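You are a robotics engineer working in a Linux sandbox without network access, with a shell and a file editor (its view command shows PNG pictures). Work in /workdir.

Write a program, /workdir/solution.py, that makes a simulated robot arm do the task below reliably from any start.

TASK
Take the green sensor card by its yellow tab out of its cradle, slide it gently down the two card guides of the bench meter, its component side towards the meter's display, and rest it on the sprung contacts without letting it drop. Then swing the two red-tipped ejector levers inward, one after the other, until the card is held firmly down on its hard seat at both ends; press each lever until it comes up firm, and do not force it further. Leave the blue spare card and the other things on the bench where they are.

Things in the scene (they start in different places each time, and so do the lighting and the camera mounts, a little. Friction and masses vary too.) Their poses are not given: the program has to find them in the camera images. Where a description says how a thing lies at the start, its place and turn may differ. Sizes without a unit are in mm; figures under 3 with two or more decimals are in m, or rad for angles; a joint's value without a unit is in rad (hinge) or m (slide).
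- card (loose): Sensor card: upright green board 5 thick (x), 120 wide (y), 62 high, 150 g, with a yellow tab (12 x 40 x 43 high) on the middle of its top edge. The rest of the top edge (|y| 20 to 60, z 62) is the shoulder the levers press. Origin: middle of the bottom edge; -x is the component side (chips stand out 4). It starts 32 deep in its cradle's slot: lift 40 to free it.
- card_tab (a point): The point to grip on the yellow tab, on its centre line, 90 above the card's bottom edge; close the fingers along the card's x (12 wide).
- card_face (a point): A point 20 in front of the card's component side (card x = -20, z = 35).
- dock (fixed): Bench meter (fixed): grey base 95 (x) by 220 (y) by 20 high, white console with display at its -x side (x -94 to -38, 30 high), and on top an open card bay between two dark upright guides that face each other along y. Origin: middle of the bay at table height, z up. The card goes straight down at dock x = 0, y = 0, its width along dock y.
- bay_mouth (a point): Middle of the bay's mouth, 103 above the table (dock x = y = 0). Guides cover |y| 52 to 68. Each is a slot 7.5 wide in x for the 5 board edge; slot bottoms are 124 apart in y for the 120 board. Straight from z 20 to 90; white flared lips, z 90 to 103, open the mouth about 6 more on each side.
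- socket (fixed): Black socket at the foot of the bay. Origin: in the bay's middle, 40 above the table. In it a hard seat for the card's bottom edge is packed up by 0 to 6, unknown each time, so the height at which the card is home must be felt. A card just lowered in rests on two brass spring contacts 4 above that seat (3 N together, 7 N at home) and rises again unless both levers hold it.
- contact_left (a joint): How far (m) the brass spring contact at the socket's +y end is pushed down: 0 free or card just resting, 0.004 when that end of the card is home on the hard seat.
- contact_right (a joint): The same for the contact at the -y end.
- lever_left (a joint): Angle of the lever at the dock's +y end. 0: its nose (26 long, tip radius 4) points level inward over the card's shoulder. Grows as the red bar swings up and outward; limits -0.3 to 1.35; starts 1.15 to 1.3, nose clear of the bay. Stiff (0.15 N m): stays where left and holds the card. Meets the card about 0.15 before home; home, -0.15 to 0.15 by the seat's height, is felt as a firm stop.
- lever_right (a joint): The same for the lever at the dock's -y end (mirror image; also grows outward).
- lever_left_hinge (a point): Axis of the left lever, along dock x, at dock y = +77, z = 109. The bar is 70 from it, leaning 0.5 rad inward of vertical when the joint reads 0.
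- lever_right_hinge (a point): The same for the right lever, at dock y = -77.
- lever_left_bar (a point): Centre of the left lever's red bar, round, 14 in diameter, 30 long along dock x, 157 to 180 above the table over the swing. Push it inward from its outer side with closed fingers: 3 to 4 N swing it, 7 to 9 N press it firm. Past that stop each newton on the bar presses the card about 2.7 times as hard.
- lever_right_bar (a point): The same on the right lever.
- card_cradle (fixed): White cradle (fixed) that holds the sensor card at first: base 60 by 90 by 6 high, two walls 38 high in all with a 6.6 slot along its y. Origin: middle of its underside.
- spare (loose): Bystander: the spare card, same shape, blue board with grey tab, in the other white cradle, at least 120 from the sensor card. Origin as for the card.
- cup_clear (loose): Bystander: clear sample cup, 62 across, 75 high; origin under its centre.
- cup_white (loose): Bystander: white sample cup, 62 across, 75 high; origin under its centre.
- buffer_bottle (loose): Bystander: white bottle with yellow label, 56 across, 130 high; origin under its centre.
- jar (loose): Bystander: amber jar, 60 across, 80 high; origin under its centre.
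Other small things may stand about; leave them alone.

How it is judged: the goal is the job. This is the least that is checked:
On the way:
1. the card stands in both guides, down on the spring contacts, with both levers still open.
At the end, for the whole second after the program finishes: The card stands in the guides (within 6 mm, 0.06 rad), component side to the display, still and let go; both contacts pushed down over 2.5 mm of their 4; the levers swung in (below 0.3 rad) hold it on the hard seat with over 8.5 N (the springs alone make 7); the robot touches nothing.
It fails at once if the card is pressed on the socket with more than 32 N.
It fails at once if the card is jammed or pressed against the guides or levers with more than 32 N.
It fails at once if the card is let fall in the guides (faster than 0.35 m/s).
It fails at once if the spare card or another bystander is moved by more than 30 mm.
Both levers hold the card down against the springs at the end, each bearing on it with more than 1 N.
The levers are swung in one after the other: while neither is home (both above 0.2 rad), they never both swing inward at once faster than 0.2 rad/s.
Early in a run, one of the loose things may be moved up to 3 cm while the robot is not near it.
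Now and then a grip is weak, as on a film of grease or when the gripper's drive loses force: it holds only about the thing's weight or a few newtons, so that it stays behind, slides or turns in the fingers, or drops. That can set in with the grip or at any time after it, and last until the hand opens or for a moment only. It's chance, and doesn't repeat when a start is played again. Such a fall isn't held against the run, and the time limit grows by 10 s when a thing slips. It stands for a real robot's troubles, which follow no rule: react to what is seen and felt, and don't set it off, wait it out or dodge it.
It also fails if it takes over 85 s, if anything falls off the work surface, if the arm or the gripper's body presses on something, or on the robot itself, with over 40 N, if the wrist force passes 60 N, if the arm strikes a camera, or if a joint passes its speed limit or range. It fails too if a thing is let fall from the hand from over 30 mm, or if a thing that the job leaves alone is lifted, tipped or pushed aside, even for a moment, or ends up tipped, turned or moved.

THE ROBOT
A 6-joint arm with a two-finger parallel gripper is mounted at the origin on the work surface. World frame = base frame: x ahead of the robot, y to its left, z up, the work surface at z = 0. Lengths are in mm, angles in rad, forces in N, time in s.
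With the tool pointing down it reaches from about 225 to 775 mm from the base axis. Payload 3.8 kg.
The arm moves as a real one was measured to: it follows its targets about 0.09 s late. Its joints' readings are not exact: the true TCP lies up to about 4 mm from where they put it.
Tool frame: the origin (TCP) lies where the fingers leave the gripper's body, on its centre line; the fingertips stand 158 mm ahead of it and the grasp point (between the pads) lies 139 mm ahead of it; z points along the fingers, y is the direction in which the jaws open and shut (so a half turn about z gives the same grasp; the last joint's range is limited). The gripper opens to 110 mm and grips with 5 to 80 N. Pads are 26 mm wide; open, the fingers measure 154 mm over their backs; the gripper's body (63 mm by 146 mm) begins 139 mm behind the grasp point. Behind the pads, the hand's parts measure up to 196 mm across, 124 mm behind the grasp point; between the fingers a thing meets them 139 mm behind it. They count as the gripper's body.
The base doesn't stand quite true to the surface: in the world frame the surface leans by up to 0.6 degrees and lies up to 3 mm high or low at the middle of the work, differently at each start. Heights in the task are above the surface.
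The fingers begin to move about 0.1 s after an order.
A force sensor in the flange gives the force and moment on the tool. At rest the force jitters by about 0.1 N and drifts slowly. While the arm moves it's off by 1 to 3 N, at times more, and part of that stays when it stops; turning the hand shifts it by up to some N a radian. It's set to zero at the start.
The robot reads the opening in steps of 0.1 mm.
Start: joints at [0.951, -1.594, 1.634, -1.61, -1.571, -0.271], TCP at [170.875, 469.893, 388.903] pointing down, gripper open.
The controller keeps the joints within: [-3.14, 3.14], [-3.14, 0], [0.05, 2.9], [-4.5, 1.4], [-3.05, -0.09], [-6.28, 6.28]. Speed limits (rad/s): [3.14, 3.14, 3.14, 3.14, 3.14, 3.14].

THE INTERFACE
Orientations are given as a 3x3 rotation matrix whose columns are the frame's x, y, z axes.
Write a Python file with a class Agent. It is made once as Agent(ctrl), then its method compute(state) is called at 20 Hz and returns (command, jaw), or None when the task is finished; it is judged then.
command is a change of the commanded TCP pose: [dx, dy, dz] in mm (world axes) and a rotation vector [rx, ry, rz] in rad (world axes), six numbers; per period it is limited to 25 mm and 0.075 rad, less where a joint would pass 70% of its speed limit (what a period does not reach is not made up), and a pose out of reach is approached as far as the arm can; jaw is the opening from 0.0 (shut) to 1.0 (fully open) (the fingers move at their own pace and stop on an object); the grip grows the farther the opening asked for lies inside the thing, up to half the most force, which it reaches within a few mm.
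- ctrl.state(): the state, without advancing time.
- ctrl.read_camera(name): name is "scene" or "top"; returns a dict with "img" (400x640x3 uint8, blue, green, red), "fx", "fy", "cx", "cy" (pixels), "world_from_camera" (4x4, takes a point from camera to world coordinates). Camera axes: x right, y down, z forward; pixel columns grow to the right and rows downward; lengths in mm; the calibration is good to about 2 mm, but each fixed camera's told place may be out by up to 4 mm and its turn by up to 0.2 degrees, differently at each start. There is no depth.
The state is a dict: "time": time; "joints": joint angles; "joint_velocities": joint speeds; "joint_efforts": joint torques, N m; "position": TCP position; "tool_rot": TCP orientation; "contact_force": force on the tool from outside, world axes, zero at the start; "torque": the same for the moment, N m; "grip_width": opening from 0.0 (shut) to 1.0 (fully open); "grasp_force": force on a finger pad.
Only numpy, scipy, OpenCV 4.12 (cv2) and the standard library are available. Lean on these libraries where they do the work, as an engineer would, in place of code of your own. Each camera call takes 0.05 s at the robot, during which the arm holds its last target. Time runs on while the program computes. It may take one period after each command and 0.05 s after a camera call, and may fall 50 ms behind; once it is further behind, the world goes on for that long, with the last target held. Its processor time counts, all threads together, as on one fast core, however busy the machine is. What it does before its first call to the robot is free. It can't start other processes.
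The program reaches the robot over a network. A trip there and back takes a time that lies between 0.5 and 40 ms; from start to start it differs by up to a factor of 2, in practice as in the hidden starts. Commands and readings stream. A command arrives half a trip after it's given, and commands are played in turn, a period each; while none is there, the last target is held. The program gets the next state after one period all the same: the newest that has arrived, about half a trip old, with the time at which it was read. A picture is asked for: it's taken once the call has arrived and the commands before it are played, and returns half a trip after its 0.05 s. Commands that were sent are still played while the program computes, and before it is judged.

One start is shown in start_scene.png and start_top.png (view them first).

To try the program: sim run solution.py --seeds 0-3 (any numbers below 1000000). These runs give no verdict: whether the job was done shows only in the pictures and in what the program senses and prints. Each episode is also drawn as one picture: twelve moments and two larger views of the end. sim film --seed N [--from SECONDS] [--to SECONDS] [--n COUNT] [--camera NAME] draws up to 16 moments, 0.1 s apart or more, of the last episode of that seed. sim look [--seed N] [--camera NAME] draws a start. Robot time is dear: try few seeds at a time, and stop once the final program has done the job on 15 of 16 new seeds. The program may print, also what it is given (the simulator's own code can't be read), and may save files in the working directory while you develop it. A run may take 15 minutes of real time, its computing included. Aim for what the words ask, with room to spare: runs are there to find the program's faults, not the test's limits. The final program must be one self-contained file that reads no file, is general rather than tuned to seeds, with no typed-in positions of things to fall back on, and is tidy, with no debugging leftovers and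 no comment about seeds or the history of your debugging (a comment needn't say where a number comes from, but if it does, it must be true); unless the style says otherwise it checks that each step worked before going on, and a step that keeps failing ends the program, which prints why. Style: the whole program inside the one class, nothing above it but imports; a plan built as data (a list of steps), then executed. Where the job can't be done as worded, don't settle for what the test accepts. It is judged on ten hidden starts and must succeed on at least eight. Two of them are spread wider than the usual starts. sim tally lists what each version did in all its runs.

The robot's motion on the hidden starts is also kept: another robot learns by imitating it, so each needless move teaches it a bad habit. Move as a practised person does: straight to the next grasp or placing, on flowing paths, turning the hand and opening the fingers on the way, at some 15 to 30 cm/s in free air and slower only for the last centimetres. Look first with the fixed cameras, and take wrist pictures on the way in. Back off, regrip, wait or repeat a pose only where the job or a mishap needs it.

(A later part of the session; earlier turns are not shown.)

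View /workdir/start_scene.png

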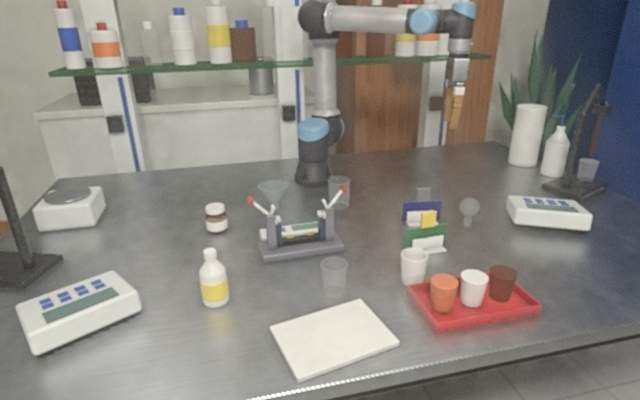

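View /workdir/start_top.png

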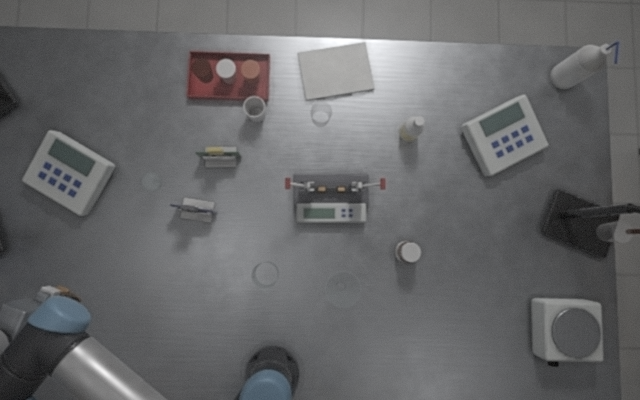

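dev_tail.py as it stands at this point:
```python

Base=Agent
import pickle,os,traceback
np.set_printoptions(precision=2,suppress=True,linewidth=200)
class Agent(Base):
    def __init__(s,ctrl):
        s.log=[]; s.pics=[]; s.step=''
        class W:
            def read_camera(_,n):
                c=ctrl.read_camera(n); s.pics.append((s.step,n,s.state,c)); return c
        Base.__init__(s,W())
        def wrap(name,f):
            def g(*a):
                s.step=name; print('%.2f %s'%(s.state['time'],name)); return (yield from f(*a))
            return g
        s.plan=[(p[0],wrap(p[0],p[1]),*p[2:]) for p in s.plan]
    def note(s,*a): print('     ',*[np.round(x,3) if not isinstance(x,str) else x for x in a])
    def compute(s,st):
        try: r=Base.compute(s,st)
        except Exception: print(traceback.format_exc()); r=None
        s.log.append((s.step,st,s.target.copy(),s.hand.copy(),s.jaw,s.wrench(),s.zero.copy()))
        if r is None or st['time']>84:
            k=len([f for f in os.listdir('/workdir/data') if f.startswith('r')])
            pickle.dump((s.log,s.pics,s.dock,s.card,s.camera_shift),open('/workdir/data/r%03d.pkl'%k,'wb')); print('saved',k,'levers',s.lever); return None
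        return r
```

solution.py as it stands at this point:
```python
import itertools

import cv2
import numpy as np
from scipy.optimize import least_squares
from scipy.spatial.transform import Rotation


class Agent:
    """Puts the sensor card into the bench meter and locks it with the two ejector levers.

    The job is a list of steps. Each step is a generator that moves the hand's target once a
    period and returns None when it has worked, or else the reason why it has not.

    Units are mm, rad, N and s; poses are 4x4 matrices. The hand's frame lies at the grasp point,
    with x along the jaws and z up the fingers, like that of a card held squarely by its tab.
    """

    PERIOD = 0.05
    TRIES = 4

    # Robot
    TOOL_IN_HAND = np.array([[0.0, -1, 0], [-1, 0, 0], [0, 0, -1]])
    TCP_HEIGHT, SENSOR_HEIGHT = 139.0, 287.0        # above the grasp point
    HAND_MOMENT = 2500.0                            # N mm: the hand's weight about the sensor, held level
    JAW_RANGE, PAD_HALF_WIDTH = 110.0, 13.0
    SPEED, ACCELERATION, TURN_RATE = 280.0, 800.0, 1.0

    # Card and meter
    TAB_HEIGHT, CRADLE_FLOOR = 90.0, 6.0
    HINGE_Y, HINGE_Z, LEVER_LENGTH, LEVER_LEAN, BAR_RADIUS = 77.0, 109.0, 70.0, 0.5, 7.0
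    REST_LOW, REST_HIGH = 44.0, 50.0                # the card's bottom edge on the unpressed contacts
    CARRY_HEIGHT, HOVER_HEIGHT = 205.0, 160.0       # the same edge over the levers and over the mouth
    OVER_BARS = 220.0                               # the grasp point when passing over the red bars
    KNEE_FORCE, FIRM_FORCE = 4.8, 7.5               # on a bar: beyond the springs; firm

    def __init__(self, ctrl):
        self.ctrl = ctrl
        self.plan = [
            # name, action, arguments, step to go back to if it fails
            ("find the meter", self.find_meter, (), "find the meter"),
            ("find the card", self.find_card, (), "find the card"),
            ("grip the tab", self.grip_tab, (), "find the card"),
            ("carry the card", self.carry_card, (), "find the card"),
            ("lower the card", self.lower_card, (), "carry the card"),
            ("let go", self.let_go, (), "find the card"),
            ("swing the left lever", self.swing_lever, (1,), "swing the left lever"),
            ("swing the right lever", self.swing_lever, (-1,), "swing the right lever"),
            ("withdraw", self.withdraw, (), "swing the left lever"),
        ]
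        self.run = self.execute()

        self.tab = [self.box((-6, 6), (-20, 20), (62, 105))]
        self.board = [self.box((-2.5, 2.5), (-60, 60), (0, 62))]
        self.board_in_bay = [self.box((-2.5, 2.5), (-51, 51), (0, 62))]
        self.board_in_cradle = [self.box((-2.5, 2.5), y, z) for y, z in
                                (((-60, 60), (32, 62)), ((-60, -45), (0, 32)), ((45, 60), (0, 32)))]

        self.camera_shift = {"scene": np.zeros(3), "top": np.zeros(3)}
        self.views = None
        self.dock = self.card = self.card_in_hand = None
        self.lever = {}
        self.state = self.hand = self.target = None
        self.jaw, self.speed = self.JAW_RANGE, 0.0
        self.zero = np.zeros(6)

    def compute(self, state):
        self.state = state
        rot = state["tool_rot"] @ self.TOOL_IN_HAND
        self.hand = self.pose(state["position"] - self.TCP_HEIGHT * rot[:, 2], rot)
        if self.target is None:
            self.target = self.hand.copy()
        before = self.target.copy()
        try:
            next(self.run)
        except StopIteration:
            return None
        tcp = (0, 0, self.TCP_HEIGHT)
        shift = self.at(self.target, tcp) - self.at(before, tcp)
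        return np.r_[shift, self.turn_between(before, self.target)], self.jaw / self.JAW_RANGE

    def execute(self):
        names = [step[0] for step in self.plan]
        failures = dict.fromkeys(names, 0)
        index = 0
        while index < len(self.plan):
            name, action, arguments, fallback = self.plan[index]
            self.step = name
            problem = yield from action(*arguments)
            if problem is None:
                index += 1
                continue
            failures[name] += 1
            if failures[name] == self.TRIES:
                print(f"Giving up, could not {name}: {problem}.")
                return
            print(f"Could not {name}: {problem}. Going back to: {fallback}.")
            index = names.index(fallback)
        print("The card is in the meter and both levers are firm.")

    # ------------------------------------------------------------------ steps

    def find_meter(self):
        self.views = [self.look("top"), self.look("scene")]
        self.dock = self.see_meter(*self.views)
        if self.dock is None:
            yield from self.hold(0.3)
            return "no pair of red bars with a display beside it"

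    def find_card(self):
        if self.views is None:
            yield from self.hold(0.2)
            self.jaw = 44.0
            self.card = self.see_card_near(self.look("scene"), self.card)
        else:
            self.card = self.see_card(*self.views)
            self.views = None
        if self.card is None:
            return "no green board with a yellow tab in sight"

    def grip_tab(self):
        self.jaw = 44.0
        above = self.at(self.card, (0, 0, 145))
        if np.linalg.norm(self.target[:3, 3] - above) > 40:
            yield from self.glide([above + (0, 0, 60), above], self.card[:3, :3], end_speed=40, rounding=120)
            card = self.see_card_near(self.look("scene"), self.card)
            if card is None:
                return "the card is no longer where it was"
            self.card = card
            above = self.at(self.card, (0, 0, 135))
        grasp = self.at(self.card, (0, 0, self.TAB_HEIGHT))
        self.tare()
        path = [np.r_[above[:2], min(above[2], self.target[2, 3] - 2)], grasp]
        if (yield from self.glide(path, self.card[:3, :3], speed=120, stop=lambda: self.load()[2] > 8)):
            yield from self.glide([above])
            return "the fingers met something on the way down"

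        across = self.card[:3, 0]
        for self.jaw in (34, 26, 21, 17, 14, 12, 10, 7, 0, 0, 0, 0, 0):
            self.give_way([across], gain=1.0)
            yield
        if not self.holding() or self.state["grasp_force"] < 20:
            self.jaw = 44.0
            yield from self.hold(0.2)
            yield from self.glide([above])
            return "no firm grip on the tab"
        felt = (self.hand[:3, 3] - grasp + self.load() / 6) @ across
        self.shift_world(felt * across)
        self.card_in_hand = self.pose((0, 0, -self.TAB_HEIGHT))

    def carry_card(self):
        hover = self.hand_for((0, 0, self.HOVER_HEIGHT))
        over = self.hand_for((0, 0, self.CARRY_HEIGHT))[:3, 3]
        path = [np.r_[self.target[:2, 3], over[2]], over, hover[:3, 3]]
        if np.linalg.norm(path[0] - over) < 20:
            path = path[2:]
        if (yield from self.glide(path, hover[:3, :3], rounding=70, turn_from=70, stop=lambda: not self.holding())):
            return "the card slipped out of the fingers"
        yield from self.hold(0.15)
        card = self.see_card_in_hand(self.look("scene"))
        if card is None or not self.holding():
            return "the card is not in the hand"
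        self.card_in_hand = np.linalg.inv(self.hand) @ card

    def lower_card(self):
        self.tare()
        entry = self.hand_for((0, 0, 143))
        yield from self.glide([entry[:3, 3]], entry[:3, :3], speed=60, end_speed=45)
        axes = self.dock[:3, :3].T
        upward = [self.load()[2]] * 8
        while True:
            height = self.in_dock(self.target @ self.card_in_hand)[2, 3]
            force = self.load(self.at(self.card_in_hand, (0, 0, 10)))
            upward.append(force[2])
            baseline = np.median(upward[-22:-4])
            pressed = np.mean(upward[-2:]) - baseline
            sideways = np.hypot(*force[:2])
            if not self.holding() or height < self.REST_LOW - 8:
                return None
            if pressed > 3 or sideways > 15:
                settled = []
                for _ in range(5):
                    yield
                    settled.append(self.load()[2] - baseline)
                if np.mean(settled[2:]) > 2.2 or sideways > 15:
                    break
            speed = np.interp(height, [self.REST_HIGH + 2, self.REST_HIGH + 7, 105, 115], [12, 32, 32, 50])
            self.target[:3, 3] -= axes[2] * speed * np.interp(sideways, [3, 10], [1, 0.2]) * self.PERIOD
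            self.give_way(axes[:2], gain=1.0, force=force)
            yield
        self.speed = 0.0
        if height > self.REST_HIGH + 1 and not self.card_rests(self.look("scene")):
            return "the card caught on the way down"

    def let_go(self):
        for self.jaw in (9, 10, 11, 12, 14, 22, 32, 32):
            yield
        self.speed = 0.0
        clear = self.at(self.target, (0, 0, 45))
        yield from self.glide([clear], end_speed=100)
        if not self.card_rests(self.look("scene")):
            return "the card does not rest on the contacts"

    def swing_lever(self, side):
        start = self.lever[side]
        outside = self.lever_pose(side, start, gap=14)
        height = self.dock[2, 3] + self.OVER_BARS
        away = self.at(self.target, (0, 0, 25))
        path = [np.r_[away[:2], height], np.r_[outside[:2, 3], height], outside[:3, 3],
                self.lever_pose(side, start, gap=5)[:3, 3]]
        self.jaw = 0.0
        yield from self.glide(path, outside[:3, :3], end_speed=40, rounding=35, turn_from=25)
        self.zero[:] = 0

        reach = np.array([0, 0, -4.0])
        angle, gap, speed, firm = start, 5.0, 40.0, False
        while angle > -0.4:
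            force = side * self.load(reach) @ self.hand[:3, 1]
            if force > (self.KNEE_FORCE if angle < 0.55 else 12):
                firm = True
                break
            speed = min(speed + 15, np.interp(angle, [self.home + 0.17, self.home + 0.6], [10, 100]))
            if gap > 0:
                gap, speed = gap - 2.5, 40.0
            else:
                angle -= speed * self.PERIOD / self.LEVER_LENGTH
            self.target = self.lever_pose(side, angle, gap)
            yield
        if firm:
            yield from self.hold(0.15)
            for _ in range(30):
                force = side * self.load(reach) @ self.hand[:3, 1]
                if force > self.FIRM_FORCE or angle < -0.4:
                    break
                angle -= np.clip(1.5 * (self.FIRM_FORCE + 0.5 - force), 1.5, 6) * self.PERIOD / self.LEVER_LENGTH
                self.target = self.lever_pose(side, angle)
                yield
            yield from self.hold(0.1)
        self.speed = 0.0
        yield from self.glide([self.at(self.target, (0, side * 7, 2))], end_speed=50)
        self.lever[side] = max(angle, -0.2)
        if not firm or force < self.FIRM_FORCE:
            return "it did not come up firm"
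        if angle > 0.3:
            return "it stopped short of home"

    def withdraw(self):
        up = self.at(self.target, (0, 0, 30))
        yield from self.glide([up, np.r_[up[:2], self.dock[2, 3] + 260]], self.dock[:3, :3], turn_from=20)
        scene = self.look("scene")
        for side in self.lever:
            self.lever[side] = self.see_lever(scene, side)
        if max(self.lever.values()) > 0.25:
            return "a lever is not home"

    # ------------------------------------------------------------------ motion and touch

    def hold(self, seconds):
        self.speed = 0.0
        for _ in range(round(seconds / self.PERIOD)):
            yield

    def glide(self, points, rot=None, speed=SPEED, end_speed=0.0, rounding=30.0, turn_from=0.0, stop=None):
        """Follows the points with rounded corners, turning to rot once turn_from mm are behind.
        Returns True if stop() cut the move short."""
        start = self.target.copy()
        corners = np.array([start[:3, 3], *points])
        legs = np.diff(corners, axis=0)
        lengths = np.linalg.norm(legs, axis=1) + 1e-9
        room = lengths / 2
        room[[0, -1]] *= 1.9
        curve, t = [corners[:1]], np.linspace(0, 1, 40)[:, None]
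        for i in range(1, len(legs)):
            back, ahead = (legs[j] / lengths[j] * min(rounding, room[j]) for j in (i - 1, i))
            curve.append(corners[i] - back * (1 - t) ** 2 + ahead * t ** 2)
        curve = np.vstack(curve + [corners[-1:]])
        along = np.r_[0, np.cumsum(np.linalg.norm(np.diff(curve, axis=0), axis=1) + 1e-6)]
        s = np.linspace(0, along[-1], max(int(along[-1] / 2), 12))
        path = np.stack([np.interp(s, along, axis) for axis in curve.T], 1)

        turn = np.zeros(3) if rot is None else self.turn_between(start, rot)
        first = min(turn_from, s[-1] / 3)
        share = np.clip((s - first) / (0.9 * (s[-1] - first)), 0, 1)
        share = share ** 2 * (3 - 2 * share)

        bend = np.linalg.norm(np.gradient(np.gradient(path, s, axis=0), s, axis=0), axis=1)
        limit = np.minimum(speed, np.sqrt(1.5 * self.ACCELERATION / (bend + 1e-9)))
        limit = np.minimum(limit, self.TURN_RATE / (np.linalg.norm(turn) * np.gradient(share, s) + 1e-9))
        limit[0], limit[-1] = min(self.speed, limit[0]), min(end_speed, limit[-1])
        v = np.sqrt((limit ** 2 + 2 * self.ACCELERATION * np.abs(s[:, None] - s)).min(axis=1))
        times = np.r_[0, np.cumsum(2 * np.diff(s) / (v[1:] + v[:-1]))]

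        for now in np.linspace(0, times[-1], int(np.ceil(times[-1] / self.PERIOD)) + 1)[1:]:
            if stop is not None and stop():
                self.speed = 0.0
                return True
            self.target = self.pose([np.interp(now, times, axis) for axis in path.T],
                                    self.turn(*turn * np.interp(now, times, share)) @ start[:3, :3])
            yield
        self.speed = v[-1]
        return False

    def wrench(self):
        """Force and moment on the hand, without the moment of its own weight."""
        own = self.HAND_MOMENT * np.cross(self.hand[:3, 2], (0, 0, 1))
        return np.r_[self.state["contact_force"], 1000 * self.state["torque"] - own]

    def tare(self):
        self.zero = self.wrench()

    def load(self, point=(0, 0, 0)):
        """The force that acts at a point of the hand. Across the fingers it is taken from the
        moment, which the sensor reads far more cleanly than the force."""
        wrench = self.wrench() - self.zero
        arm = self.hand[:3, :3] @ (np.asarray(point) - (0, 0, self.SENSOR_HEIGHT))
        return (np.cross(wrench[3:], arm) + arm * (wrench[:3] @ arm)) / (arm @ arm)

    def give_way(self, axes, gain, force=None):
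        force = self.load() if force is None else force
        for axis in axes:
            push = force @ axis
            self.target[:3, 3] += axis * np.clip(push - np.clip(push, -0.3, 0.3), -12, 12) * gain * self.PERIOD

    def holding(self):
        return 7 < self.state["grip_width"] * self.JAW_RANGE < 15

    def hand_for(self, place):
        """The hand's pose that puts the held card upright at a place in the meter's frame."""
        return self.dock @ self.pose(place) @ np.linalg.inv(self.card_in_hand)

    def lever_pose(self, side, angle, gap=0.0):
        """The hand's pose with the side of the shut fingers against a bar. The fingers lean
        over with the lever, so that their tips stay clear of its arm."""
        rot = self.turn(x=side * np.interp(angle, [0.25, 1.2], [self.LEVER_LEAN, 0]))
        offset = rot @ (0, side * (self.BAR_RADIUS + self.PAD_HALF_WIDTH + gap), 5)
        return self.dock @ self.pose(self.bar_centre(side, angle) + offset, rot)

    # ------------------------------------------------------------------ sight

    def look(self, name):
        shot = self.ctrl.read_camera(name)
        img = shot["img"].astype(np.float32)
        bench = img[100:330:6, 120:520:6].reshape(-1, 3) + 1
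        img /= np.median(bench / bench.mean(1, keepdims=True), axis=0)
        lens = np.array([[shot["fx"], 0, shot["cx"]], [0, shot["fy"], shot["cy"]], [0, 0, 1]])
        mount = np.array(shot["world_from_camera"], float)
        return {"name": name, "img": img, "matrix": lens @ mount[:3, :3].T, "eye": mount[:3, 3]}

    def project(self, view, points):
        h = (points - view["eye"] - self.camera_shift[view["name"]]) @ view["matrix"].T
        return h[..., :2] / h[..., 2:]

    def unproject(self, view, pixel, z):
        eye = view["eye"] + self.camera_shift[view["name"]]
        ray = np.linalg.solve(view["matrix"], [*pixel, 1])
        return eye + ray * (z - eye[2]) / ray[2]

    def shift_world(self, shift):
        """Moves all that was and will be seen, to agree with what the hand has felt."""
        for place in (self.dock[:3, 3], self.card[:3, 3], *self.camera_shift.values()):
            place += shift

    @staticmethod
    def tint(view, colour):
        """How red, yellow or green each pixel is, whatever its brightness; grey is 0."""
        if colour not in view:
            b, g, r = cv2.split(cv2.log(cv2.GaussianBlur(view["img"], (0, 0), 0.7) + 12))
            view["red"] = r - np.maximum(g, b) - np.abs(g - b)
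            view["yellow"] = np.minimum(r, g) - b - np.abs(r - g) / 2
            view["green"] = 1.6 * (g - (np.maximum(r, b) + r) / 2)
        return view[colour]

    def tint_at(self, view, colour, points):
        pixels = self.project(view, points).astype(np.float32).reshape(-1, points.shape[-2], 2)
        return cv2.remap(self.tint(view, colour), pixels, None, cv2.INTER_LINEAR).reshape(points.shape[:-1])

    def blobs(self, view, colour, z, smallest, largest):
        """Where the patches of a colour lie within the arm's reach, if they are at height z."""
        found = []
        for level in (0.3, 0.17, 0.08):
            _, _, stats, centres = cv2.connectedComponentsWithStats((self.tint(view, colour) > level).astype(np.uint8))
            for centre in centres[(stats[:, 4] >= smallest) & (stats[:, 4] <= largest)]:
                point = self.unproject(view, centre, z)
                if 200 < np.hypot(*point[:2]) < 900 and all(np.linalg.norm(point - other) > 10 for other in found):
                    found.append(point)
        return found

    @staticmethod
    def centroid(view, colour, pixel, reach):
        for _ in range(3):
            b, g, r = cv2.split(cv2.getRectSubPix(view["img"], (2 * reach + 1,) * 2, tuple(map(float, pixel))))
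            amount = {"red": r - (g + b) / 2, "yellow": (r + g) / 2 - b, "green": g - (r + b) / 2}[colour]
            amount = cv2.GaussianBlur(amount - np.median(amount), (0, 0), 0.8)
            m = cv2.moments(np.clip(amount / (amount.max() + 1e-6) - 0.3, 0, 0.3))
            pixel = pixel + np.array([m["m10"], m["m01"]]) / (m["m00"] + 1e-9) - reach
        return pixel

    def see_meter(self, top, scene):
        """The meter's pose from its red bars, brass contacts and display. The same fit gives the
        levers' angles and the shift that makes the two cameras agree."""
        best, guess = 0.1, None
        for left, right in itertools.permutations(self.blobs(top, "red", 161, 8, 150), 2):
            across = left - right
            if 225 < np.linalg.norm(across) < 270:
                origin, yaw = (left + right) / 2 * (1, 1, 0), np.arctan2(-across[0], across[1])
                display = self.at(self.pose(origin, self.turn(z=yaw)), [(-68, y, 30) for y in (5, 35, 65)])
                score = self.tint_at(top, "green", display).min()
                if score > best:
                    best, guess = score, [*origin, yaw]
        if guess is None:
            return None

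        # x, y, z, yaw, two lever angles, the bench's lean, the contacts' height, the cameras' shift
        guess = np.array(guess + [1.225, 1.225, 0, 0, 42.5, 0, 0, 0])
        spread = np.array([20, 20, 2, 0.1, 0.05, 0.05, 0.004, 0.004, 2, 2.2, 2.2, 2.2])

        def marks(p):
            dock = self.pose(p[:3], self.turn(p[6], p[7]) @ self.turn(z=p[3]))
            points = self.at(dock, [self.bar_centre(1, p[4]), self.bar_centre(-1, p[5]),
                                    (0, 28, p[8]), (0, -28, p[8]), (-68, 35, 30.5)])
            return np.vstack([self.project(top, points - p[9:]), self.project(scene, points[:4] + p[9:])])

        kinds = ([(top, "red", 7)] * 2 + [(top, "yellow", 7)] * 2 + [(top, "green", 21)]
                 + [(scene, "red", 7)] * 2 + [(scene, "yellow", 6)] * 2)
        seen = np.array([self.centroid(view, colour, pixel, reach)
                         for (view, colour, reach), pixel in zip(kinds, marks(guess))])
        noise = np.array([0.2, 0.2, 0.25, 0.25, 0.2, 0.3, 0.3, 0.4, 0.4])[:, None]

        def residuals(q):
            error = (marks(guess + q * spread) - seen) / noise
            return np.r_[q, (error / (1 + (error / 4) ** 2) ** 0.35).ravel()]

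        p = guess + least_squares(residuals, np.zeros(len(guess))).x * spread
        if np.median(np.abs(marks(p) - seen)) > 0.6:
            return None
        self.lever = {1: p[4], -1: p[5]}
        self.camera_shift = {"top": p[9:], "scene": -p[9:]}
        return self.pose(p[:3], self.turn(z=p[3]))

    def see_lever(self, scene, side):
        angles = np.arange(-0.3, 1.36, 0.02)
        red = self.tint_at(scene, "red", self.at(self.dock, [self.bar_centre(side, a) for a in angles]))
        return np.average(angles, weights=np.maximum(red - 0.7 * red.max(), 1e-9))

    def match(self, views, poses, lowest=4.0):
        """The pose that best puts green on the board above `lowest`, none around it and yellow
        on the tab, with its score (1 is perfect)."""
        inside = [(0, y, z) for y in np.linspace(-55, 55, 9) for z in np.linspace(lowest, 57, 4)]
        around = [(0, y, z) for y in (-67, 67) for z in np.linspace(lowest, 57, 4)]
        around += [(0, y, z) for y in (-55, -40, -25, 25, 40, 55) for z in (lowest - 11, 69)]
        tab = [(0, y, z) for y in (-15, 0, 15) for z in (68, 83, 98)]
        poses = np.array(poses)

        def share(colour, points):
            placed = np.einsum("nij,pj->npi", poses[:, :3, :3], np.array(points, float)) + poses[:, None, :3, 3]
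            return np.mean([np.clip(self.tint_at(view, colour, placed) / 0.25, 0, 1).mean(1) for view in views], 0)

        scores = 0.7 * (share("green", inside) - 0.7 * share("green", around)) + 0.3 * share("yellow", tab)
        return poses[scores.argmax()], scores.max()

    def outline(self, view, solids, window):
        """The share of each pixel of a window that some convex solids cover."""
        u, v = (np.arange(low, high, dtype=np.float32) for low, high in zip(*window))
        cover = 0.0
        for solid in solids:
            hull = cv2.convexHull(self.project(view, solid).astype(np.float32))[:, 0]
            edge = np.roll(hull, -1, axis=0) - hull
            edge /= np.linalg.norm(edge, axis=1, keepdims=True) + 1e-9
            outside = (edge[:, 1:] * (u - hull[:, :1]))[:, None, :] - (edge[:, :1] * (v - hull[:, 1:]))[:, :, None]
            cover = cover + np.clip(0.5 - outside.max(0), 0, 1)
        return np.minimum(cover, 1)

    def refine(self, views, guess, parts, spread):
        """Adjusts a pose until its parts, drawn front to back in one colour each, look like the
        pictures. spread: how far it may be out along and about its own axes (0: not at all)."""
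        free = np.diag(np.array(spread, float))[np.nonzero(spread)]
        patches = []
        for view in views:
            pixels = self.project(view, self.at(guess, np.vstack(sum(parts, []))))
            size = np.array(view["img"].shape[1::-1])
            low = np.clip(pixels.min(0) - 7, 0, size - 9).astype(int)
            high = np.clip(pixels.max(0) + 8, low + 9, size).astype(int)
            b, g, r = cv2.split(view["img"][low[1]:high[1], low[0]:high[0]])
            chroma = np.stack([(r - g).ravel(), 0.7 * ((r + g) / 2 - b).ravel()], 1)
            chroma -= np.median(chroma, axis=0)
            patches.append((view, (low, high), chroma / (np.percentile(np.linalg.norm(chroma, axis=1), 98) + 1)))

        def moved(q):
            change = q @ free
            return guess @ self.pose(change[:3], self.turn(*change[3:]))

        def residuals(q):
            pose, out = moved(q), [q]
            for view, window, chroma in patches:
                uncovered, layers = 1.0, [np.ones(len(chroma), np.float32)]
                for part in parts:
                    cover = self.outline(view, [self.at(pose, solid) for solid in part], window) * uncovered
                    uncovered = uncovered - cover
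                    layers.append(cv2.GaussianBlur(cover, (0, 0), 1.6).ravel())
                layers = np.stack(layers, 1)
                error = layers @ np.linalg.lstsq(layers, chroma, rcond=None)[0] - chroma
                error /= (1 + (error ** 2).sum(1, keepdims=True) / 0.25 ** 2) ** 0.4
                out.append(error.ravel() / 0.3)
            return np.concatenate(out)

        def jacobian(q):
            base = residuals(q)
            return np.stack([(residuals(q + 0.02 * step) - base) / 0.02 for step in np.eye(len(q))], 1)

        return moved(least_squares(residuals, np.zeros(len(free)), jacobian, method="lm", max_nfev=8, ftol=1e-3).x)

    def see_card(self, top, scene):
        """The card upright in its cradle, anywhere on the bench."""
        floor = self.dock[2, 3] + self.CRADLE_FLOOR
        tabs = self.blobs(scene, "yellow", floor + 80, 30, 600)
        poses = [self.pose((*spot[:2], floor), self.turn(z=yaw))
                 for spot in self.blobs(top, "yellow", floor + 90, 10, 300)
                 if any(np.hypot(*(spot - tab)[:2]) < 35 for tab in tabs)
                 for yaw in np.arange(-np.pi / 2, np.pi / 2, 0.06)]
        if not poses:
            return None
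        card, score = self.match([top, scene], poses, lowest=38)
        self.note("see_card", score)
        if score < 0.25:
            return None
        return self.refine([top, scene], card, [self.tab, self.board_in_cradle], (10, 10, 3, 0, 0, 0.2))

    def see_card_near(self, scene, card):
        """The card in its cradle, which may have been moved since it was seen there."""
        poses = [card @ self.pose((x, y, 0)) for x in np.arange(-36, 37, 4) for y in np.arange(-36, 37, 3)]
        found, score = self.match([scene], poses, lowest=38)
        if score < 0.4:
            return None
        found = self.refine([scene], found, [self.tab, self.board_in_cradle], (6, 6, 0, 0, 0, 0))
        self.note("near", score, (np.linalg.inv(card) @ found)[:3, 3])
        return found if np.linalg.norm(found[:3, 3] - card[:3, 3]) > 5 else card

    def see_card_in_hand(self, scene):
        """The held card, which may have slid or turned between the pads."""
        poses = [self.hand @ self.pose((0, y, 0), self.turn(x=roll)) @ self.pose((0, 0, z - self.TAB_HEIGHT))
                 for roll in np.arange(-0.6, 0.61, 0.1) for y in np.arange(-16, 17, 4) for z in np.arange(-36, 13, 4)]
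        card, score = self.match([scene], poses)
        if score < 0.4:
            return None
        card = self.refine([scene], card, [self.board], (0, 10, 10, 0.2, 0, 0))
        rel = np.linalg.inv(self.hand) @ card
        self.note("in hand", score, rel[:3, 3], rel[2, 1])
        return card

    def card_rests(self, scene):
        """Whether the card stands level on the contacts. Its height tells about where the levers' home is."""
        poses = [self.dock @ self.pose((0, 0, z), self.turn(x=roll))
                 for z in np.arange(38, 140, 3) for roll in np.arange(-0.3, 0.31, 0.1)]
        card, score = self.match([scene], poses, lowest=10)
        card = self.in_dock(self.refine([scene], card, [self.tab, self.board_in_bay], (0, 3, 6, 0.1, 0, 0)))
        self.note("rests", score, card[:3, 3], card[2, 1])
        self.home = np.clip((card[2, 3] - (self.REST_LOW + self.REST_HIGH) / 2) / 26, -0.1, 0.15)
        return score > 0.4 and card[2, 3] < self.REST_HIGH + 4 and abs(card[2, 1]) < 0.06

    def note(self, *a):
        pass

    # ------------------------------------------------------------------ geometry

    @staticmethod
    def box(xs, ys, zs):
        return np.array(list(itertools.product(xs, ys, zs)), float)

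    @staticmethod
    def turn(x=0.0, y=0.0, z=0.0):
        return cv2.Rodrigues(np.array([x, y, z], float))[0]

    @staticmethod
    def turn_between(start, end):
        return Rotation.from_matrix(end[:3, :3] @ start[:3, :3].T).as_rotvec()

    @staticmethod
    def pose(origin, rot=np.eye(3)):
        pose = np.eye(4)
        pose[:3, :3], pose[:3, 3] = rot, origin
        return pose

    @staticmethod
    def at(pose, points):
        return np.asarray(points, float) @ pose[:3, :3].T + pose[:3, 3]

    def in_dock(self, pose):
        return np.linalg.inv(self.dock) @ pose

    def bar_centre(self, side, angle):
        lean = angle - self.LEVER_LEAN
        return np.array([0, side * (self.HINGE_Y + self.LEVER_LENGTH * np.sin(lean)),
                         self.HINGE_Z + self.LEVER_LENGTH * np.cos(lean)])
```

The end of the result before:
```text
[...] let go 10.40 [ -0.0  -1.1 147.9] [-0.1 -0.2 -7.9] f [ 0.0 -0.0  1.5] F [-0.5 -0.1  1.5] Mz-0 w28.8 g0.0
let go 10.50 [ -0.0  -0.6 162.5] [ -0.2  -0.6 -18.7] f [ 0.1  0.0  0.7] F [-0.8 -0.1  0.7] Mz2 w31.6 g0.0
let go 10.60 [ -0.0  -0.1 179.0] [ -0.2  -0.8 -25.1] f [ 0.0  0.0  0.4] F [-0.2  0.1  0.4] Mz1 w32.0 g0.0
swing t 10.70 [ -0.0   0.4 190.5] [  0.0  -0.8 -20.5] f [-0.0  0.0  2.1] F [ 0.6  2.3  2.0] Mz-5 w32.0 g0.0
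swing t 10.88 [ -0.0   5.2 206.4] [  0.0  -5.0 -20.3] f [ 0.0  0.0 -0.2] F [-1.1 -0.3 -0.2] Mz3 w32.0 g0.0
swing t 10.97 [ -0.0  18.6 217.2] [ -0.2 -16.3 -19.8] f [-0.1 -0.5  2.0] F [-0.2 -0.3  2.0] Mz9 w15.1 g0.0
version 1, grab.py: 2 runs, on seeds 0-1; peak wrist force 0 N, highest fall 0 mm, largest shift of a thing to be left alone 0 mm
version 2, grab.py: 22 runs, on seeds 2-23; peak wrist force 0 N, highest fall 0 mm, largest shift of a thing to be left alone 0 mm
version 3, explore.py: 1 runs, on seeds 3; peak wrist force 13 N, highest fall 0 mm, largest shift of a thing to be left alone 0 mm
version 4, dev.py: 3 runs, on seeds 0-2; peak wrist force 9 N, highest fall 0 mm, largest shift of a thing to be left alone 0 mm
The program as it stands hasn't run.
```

```bash
cd /workdir; python3 - <<'E'
s=open('solution.py').read()
def rep(a,b):
    global s
    assert s.count(a)==1,a
    s=s.replace(a,b)
rep("""        self.tare()
        path = [np.r_[above[:2]""","""        self.zero = np.r_[self.state["contact_force"], 0, 0, 0]
        path = [np.r_[above[:2]""")
rep("np.linalg.inv(self.hand) @ card\n\n    def lower","np.linalg.inv(self.target) @ card\n\n    def lower")
rep("poses = [self.hand @ self.pose((0, y, 0)","poses = [self.target @ self.pose((0, y, 0)")
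rep("rel = np.linalg.inv(self.hand)","rel = np.linalg.inv(self.target)")
rep("np.interp(angle, [0.25, 1.2], [self.LEVER_LEAN, 0])","np.interp(angle, [0.25, 1.25], [self.LEVER_LEAN, -0.3])")
rep("[10, 100]","[10, 85]")
rep("reach = np.array([0, 0, -4.0])","reach = np.array([0, -side * 13, -5.0])")
rep("            for _ in range(30):","            self.note('knee', self.home, angle)\n            while True:")
rep("        self.speed = 0.0\n        yield from self.glide([self.at(self.target, (0, side * 7","        self.speed = 0.0\n        self.note('firm', side * self.load(reach) @ self.hand[:3, 1], angle)\n        yield from self.glide([self.at(self.target, (0, side * 7")
rep("        self.shift_world(felt * across)","        self.note('felt', felt)\n        self.shift_world(felt * across)")
rep("        if height > self.REST_HIGH + 1 and","        self.note('down', (self.in_dock(self.target @ self.card_in_hand))[:3, 3], (self.target[:3, 3] - entry[:3, 3]) @ axes.T)\n        if height > self.REST_HIGH + 1 and")
open('solution.py','w').write(s)
s=open('dev_tail.py').read()
rep("k=len([f for f in os.listdir('/workdir/data') if f.startswith('r')])","k=int.from_bytes(os.urandom(3),'big')%100000")
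rep("s.step=name; print('%.2f %s'%(s.state['time'],name)); return","s.step=name; return")
rep("print('     ',*[np.round(x,3) if not isinstance(x,str) else x for x in a])","print('%.1f'%s.state['time'],*[np.round(x,3) if not isinstance(x,str) else x for x in a],end=' | ')")
rep("'levers',s.lever","'levers',np.array(list(s.lever.values()))")
open('dev_tail.py','w').write(s)
E
cat solution.py dev_tail.py > dev.py; sim run dev.py --seeds 4-17 | grep -v "drawn\|printed"
```

```text
seed 4: ran (25.3 s)
  peaks (forces smoothed over 0.04 s; joint_speed as a share of its limit): {'wrist_N': 11.75, 'joint_speed': 0.34}
    0.0 see_card 0.579 | 1.8 near 0.857 [ 2.25 -1.74  0.  ] | 3.1 felt 3.443 | Could not carry the card: the card slipped out of the fingers. Going back to: find the card.
    3.7 near 0.826 [ 2.64 -2.08  0.  ] | 5.2 felt 0.928 | 7.8 in hand 0.725 [ -0.    -3.34 -89.94] -0.042 | 11.6 down [ 1.77 -0.76 44.39] [  1.77  -0.76 -98.61] | 12.4 rests 0.483 [ 0.    1.33 47.01] 0.01 | 16.9 knee 0.0 -0.052 | 17.4 firm 7.783 -0.063 | 22.4 knee 0.0 -0.08 | 22.9 firm 7.794 -0.089 | The card is in the meter and both levers are firm.
    saved 42676 levers [ 0.01 -0.05]
seed 5: ran (22.92 s)
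  peaks (forces smoothed over 0.04 s; joint_speed as a share of its limit): {'wrist_N': 8.31, 'joint_speed': 0.31}
    0.0 see_card 0.596 | 2.1 near 0.846 [ 0.72 -0.62  0.  ] | 3.4 felt 0.596 | 6.3 in hand 0.762 [  0.     2.69 -89.92] 0.021 | 9.9 down [ 1.31  0.03 46.79] [  1.31   0.03 -96.21] | 10.7 rests 0.789 [ 0.   -1.18 50.14] -0.026 | 15.4 knee 0.121 0.021 | 15.5 firm 7.648 0.021 | 20.3 knee 0.121 0.04 | 20.5 firm 7.741 0.038 | The card is in the meter and both levers are firm.
    saved 73007 levers [0.05 0.1 ]
seed 6: ran (22.73 s)
  peaks (forces smoothed over 0.04 s; joint_speed as a share of its limit): {'wrist_N': 9.91, 'joint_speed': 0.32}
    0.0 see_card 0.506 | 2.5 near 0.678 [ 0.94 -1.74  0.  ] | 3.9 felt 3.06 | 6.0 in hand 0.682 [ -0.    -3.18 -89.66] -0.012 | 9.8 down [ 1.28 -0.61 44.99] [  1.28  -0.61 -98.01] | 10.6 rests 0.456 [ 0.    2.83 47.84] 0.017 | 14.8 knee 0.032 -0.007 | 15.2 firm 7.933 -0.012 | 19.9 knee 0.032 -0.025 | 20.3 firm 7.862 -0.032 | The card is in the meter and both levers are firm.
    saved 60957 levers [-0.01 -0.03]
seed 7: ran (23.01 s)
  peaks (forces smoothed over 0.04 s; joint_speed as a share of its limit): {'wrist_N': 8.52, 'joint_speed': 0.31}
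    0.0 see_card 0.566 | 1.7 near 0.879 [0.28 0.09 0.  ] | 3.1 felt 2.89 | 6.2 in hand 0.836 [  0.     1.44 -89.32] 0.016 | 10.0 down [ 0.03 -0.   44.99] [  0.03  -0.   -98.01] | 10.8 rests 0.854 [ 0.   -0.75 47.64] -0.007 | 15.3 knee 0.025 -0.046 | 15.6 firm 7.873 -0.05 | 20.5 knee 0.025 -0.044 | 20.6 firm 7.619 -0.044 | The card is in the meter and both levers are firm.
    saved 346 levers [-0.04  0.01]
seed 8: ran (24.01 s)
  peaks (forces smoothed over 0.04 s; joint_speed as a share of its limit): {'wrist_N': 8.29, 'joint_speed': 0.36}
    0.0 see_card 0.555 | 2.5 near 0.816 [ 0.65 -0.92  0.  ] | 3.9 felt -0.051 | 6.4 in hand 0.712 [  0.     2.21 -88.37] 0.007 | 10.3 down [ 0.57  0.   43.79] [  0.57   0.   -99.21] | 11.1 rests 0.733 [-0.    4.04 47.26] 0.049 | 15.9 knee 0.01 -0.096 | 16.1 firm 7.808 -0.099 | 21.4 knee 0.01 -0.131 | 21.6 firm 7.741 -0.134 | The card is in the meter and both levers are firm.
    saved 38921 levers [-0.06 -0.12]
seed 9: ran (23.12 s)
  peaks (forces smoothed over 0.04 s; joint_speed as a share of its limit): {'wrist_N': 8.02, 'joint_speed': 0.4}
    0.0 see_card 0.489 | 2.6 near 0.9 [ 1.06 -0.48  0.  ] | 3.9 felt -1.056 | 6.2 in hand 0.813 [  0.     2.33 -90.27] 0.017 | 9.8 down [-0.03  0.   47.39] [ -0.03   0.   -95.61] | 10.6 rests 0.81 [ 0.    4.18 50.57] 0.043 | 15.4 knee 0.137 0.015 | 15.5 firm 7.562 0.015 | 20.3 knee 0.137 0.055 | 20.7 firm 7.799 0.048 | The card is in the meter and both levers are firm.
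    saved 60237 levers [0.06 0.1 ]
seed 10: ran (23.45 s)
  peaks (forces smoothed over 0.04 s; joint_speed as a share of its limit): {'wrist_N': 8.23, 'joint_speed': 0.32}
    0.0 see_card 0.459 | 2.2 near 0.541 [ 0.3  -1.05  0.  ] | 3.5 felt 0.049 | 6.5 in hand 0.726 [  0.    -0.52 -88.89] -0.015 | 10.3 down [ 2.17 -0.01 45.2 ] [  2.17  -0.01 -97.8 ] | 11.1 rests 0.641 [ 0.   -1.99 46.06] -0.029 | 15.6 knee -0.036 -0.096 | 16.0 firm 7.909 -0.102 | 20.7 knee -0.036 -0.082 | 21.0 firm 7.883 -0.088 | The card is in the meter and both levers are firm.
    saved 64449 levers [-0.08 -0.04]
seed 11: ran (25.29 s)
  peaks (forces smoothed over 0.04 s; joint_speed as a share of its limit): {'wrist_N': 22.41, 'joint_speed': 0.31}
    0.0 see_card 0.578 | 2.3 near 0.896 [ 2.01 -1.9   0.  ] | Could not grip the tab: no firm grip on the tab. Going back to: find the card.
    4.6 near 0.89 [ 2.21 -1.86  0.  ] | 5.8 felt 4.405 | 8.9 in hand 0.81 [  0.     3.31 -89.64] 0.005 | 12.6 down [-0.    0.   46.19] [ -0.     0.   -96.81] | 13.4 rests 0.799 [-0.   -2.22 45.94] -0.025 | 17.4 knee -0.041 -0.028 | 17.9 firm 7.803 -0.039 | 22.5 knee -0.041 -0.063 | 22.9 firm 7.695 -0.071 | The card is in the meter and both levers are firm.
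    saved 1453 levers [ 0.01 -0.01]
seed 12: ran (21.5 s)
  peaks (forces smoothed over 0.04 s; joint_speed as a share of its limit): {'wrist_N': 8.34, 'joint_speed': 0.33}
    0.0 see_card 0.513 | 1.9 near 0.849 [ 0.79 -1.04  0.  ] | 3.2 felt -0.052 | 5.6 in hand 0.808 [  0.     1.06 -90.93] -0.024 | 9.3 down [ 0.17 -0.06 46.79] [  0.17  -0.06 -96.21] | 10.1 rests 0.789 [ 0.   -0.65 49.26] -0.018 | 14.2 knee 0.087 0.062 | 14.6 firm 7.808 0.058 | 18.9 knee 0.087 0.08 | 19.1 firm 7.799 0.078 | The card is in the meter and both levers are firm.
    saved 89259 levers [0.09 0.06]
seed 13: ran (22.78 s)
  peaks (forces smoothed over 0.04 s; joint_speed as a share of its limit): {'wrist_N': 8.15, 'joint_speed': 0.31}
    0.0 see_card 0.48 | 2.1 near 0.846 [ 0.53 -1.33  0.  ] | 3.5 felt -0.06 | 6.3 in hand 0.787 [  0.     3.52 -89.84] 0.014 | 9.8 down [ 0.49  0.   48.59] [  0.49   0.   -94.41] | 10.6 rests 0.794 [ 0.   -0.33 51.09] 0.0 | 15.1 knee 0.15 0.051 | 15.4 firm 7.904 0.046 | 20.1 knee 0.15 0.09 | 20.4 firm 7.8 0.085 | The card is in the meter and both levers are firm.
    saved 82956 levers [0.07 0.12]
seed 14: ran (23.97 s)
  peaks (forces smoothed over 0.04 s; joint_speed as a share of its limit): {'wrist_N': 8.25, 'joint_speed': 0.42}
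    0.0 see_card 0.5 | 2.2 near 0.689 [ 1.03 -0.69  0.  ] | 3.5 felt 2.687 | 6.6 in hand 0.781 [ -0.     2.97 -92.38] 0.003 | 10.6 down [-0.    0.   42.59] [  -0.     -0.   -100.41] | 11.4 rests 0.823 [-0.    2.8  45.02] 0.038 | 16.1 knee -0.076 -0.167 | 16.4 firm 7.945 -0.171 | 21.2 knee -0.076 -0.128 | 21.6 firm 7.852 -0.134 | The card is in the meter and both levers are firm.
    saved 84023 levers [-0.13 -0.12]
seed 15: ran (22.96 s)
  peaks (forces smoothed over 0.04 s; joint_speed as a share of its limit): {'wrist_N': 8.09, 'joint_speed': 0.32}
    0.0 see_card 0.583 | 2.1 near 0.851 [-0.05  0.13  0.  ] | 3.5 felt 0.593 | 6.2 in hand 0.881 [ -0.     2.18 -90.52] 0.018 | 9.8 down [ 0.54 -0.   46.79] [  0.54  -0.   -96.21] | 10.6 rests 0.86 [ 0.    0.26 49.65] 0.009 | 15.2 knee 0.102 0.004 | 15.7 firm 7.838 -0.007 | 20.5 knee 0.102 0.027 | 20.6 firm 7.548 0.027 | The card is in the meter and both levers are firm.
    saved 36984 levers [0.04 0.05]
seed 16: ran (23.3 s)
  peaks (forces smoothed over 0.04 s; joint_speed as a share of its limit): {'wrist_N': 7.98, 'joint_speed': 0.39}
    0.0 see_card 0.527 | 2.1 near 0.824 [ 1.1  -2.97  0.  ] | 3.4 felt 1.794 | 6.0 in hand 0.815 [  0.     0.15 -90.75] -0.015 | 9.9 down [ 0.    0.   43.19] [  0.     0.   -99.81] | 10.7 rests 0.79 [ 0.    0.57 47.26] -0.013 | 15.3 knee 0.01 -0.054 | 15.6 firm 7.78 -0.059 | 20.5 knee 0.01 -0.066 | 20.9 firm 7.944 -0.072 | The card is in the meter and both levers are firm.
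    saved 57394 levers [-0.03 -0.06]
seed 17: ran (23.16 s)
  peaks (forces smoothed over 0.04 s; joint_speed as a share of its limit): {'wrist_N': 9.94, 'joint_speed': 0.36}
    0.0 see_card 0.57 | 2.1 near 0.874 [ 0.77 -1.14  0.  ] | 3.4 felt 3.642 | 6.5 in hand 0.821 [ -0.     2.07 -89.25] 0.01 | 10.2 down [ 0.34  0.   46.19] [  0.34   0.   -96.81] | 10.9 rests 0.815 [-0.   -0.01 49.81] 0.007 | 15.7 knee 0.108 -0.01 | 16.1 firm 7.88 -0.017 | 20.5 knee 0.108 0.091 | 20.7 firm 7.813 0.088 | The card is in the meter and both levers are firm.
    saved 96837 levers [0.02 0.08]
14 run
```

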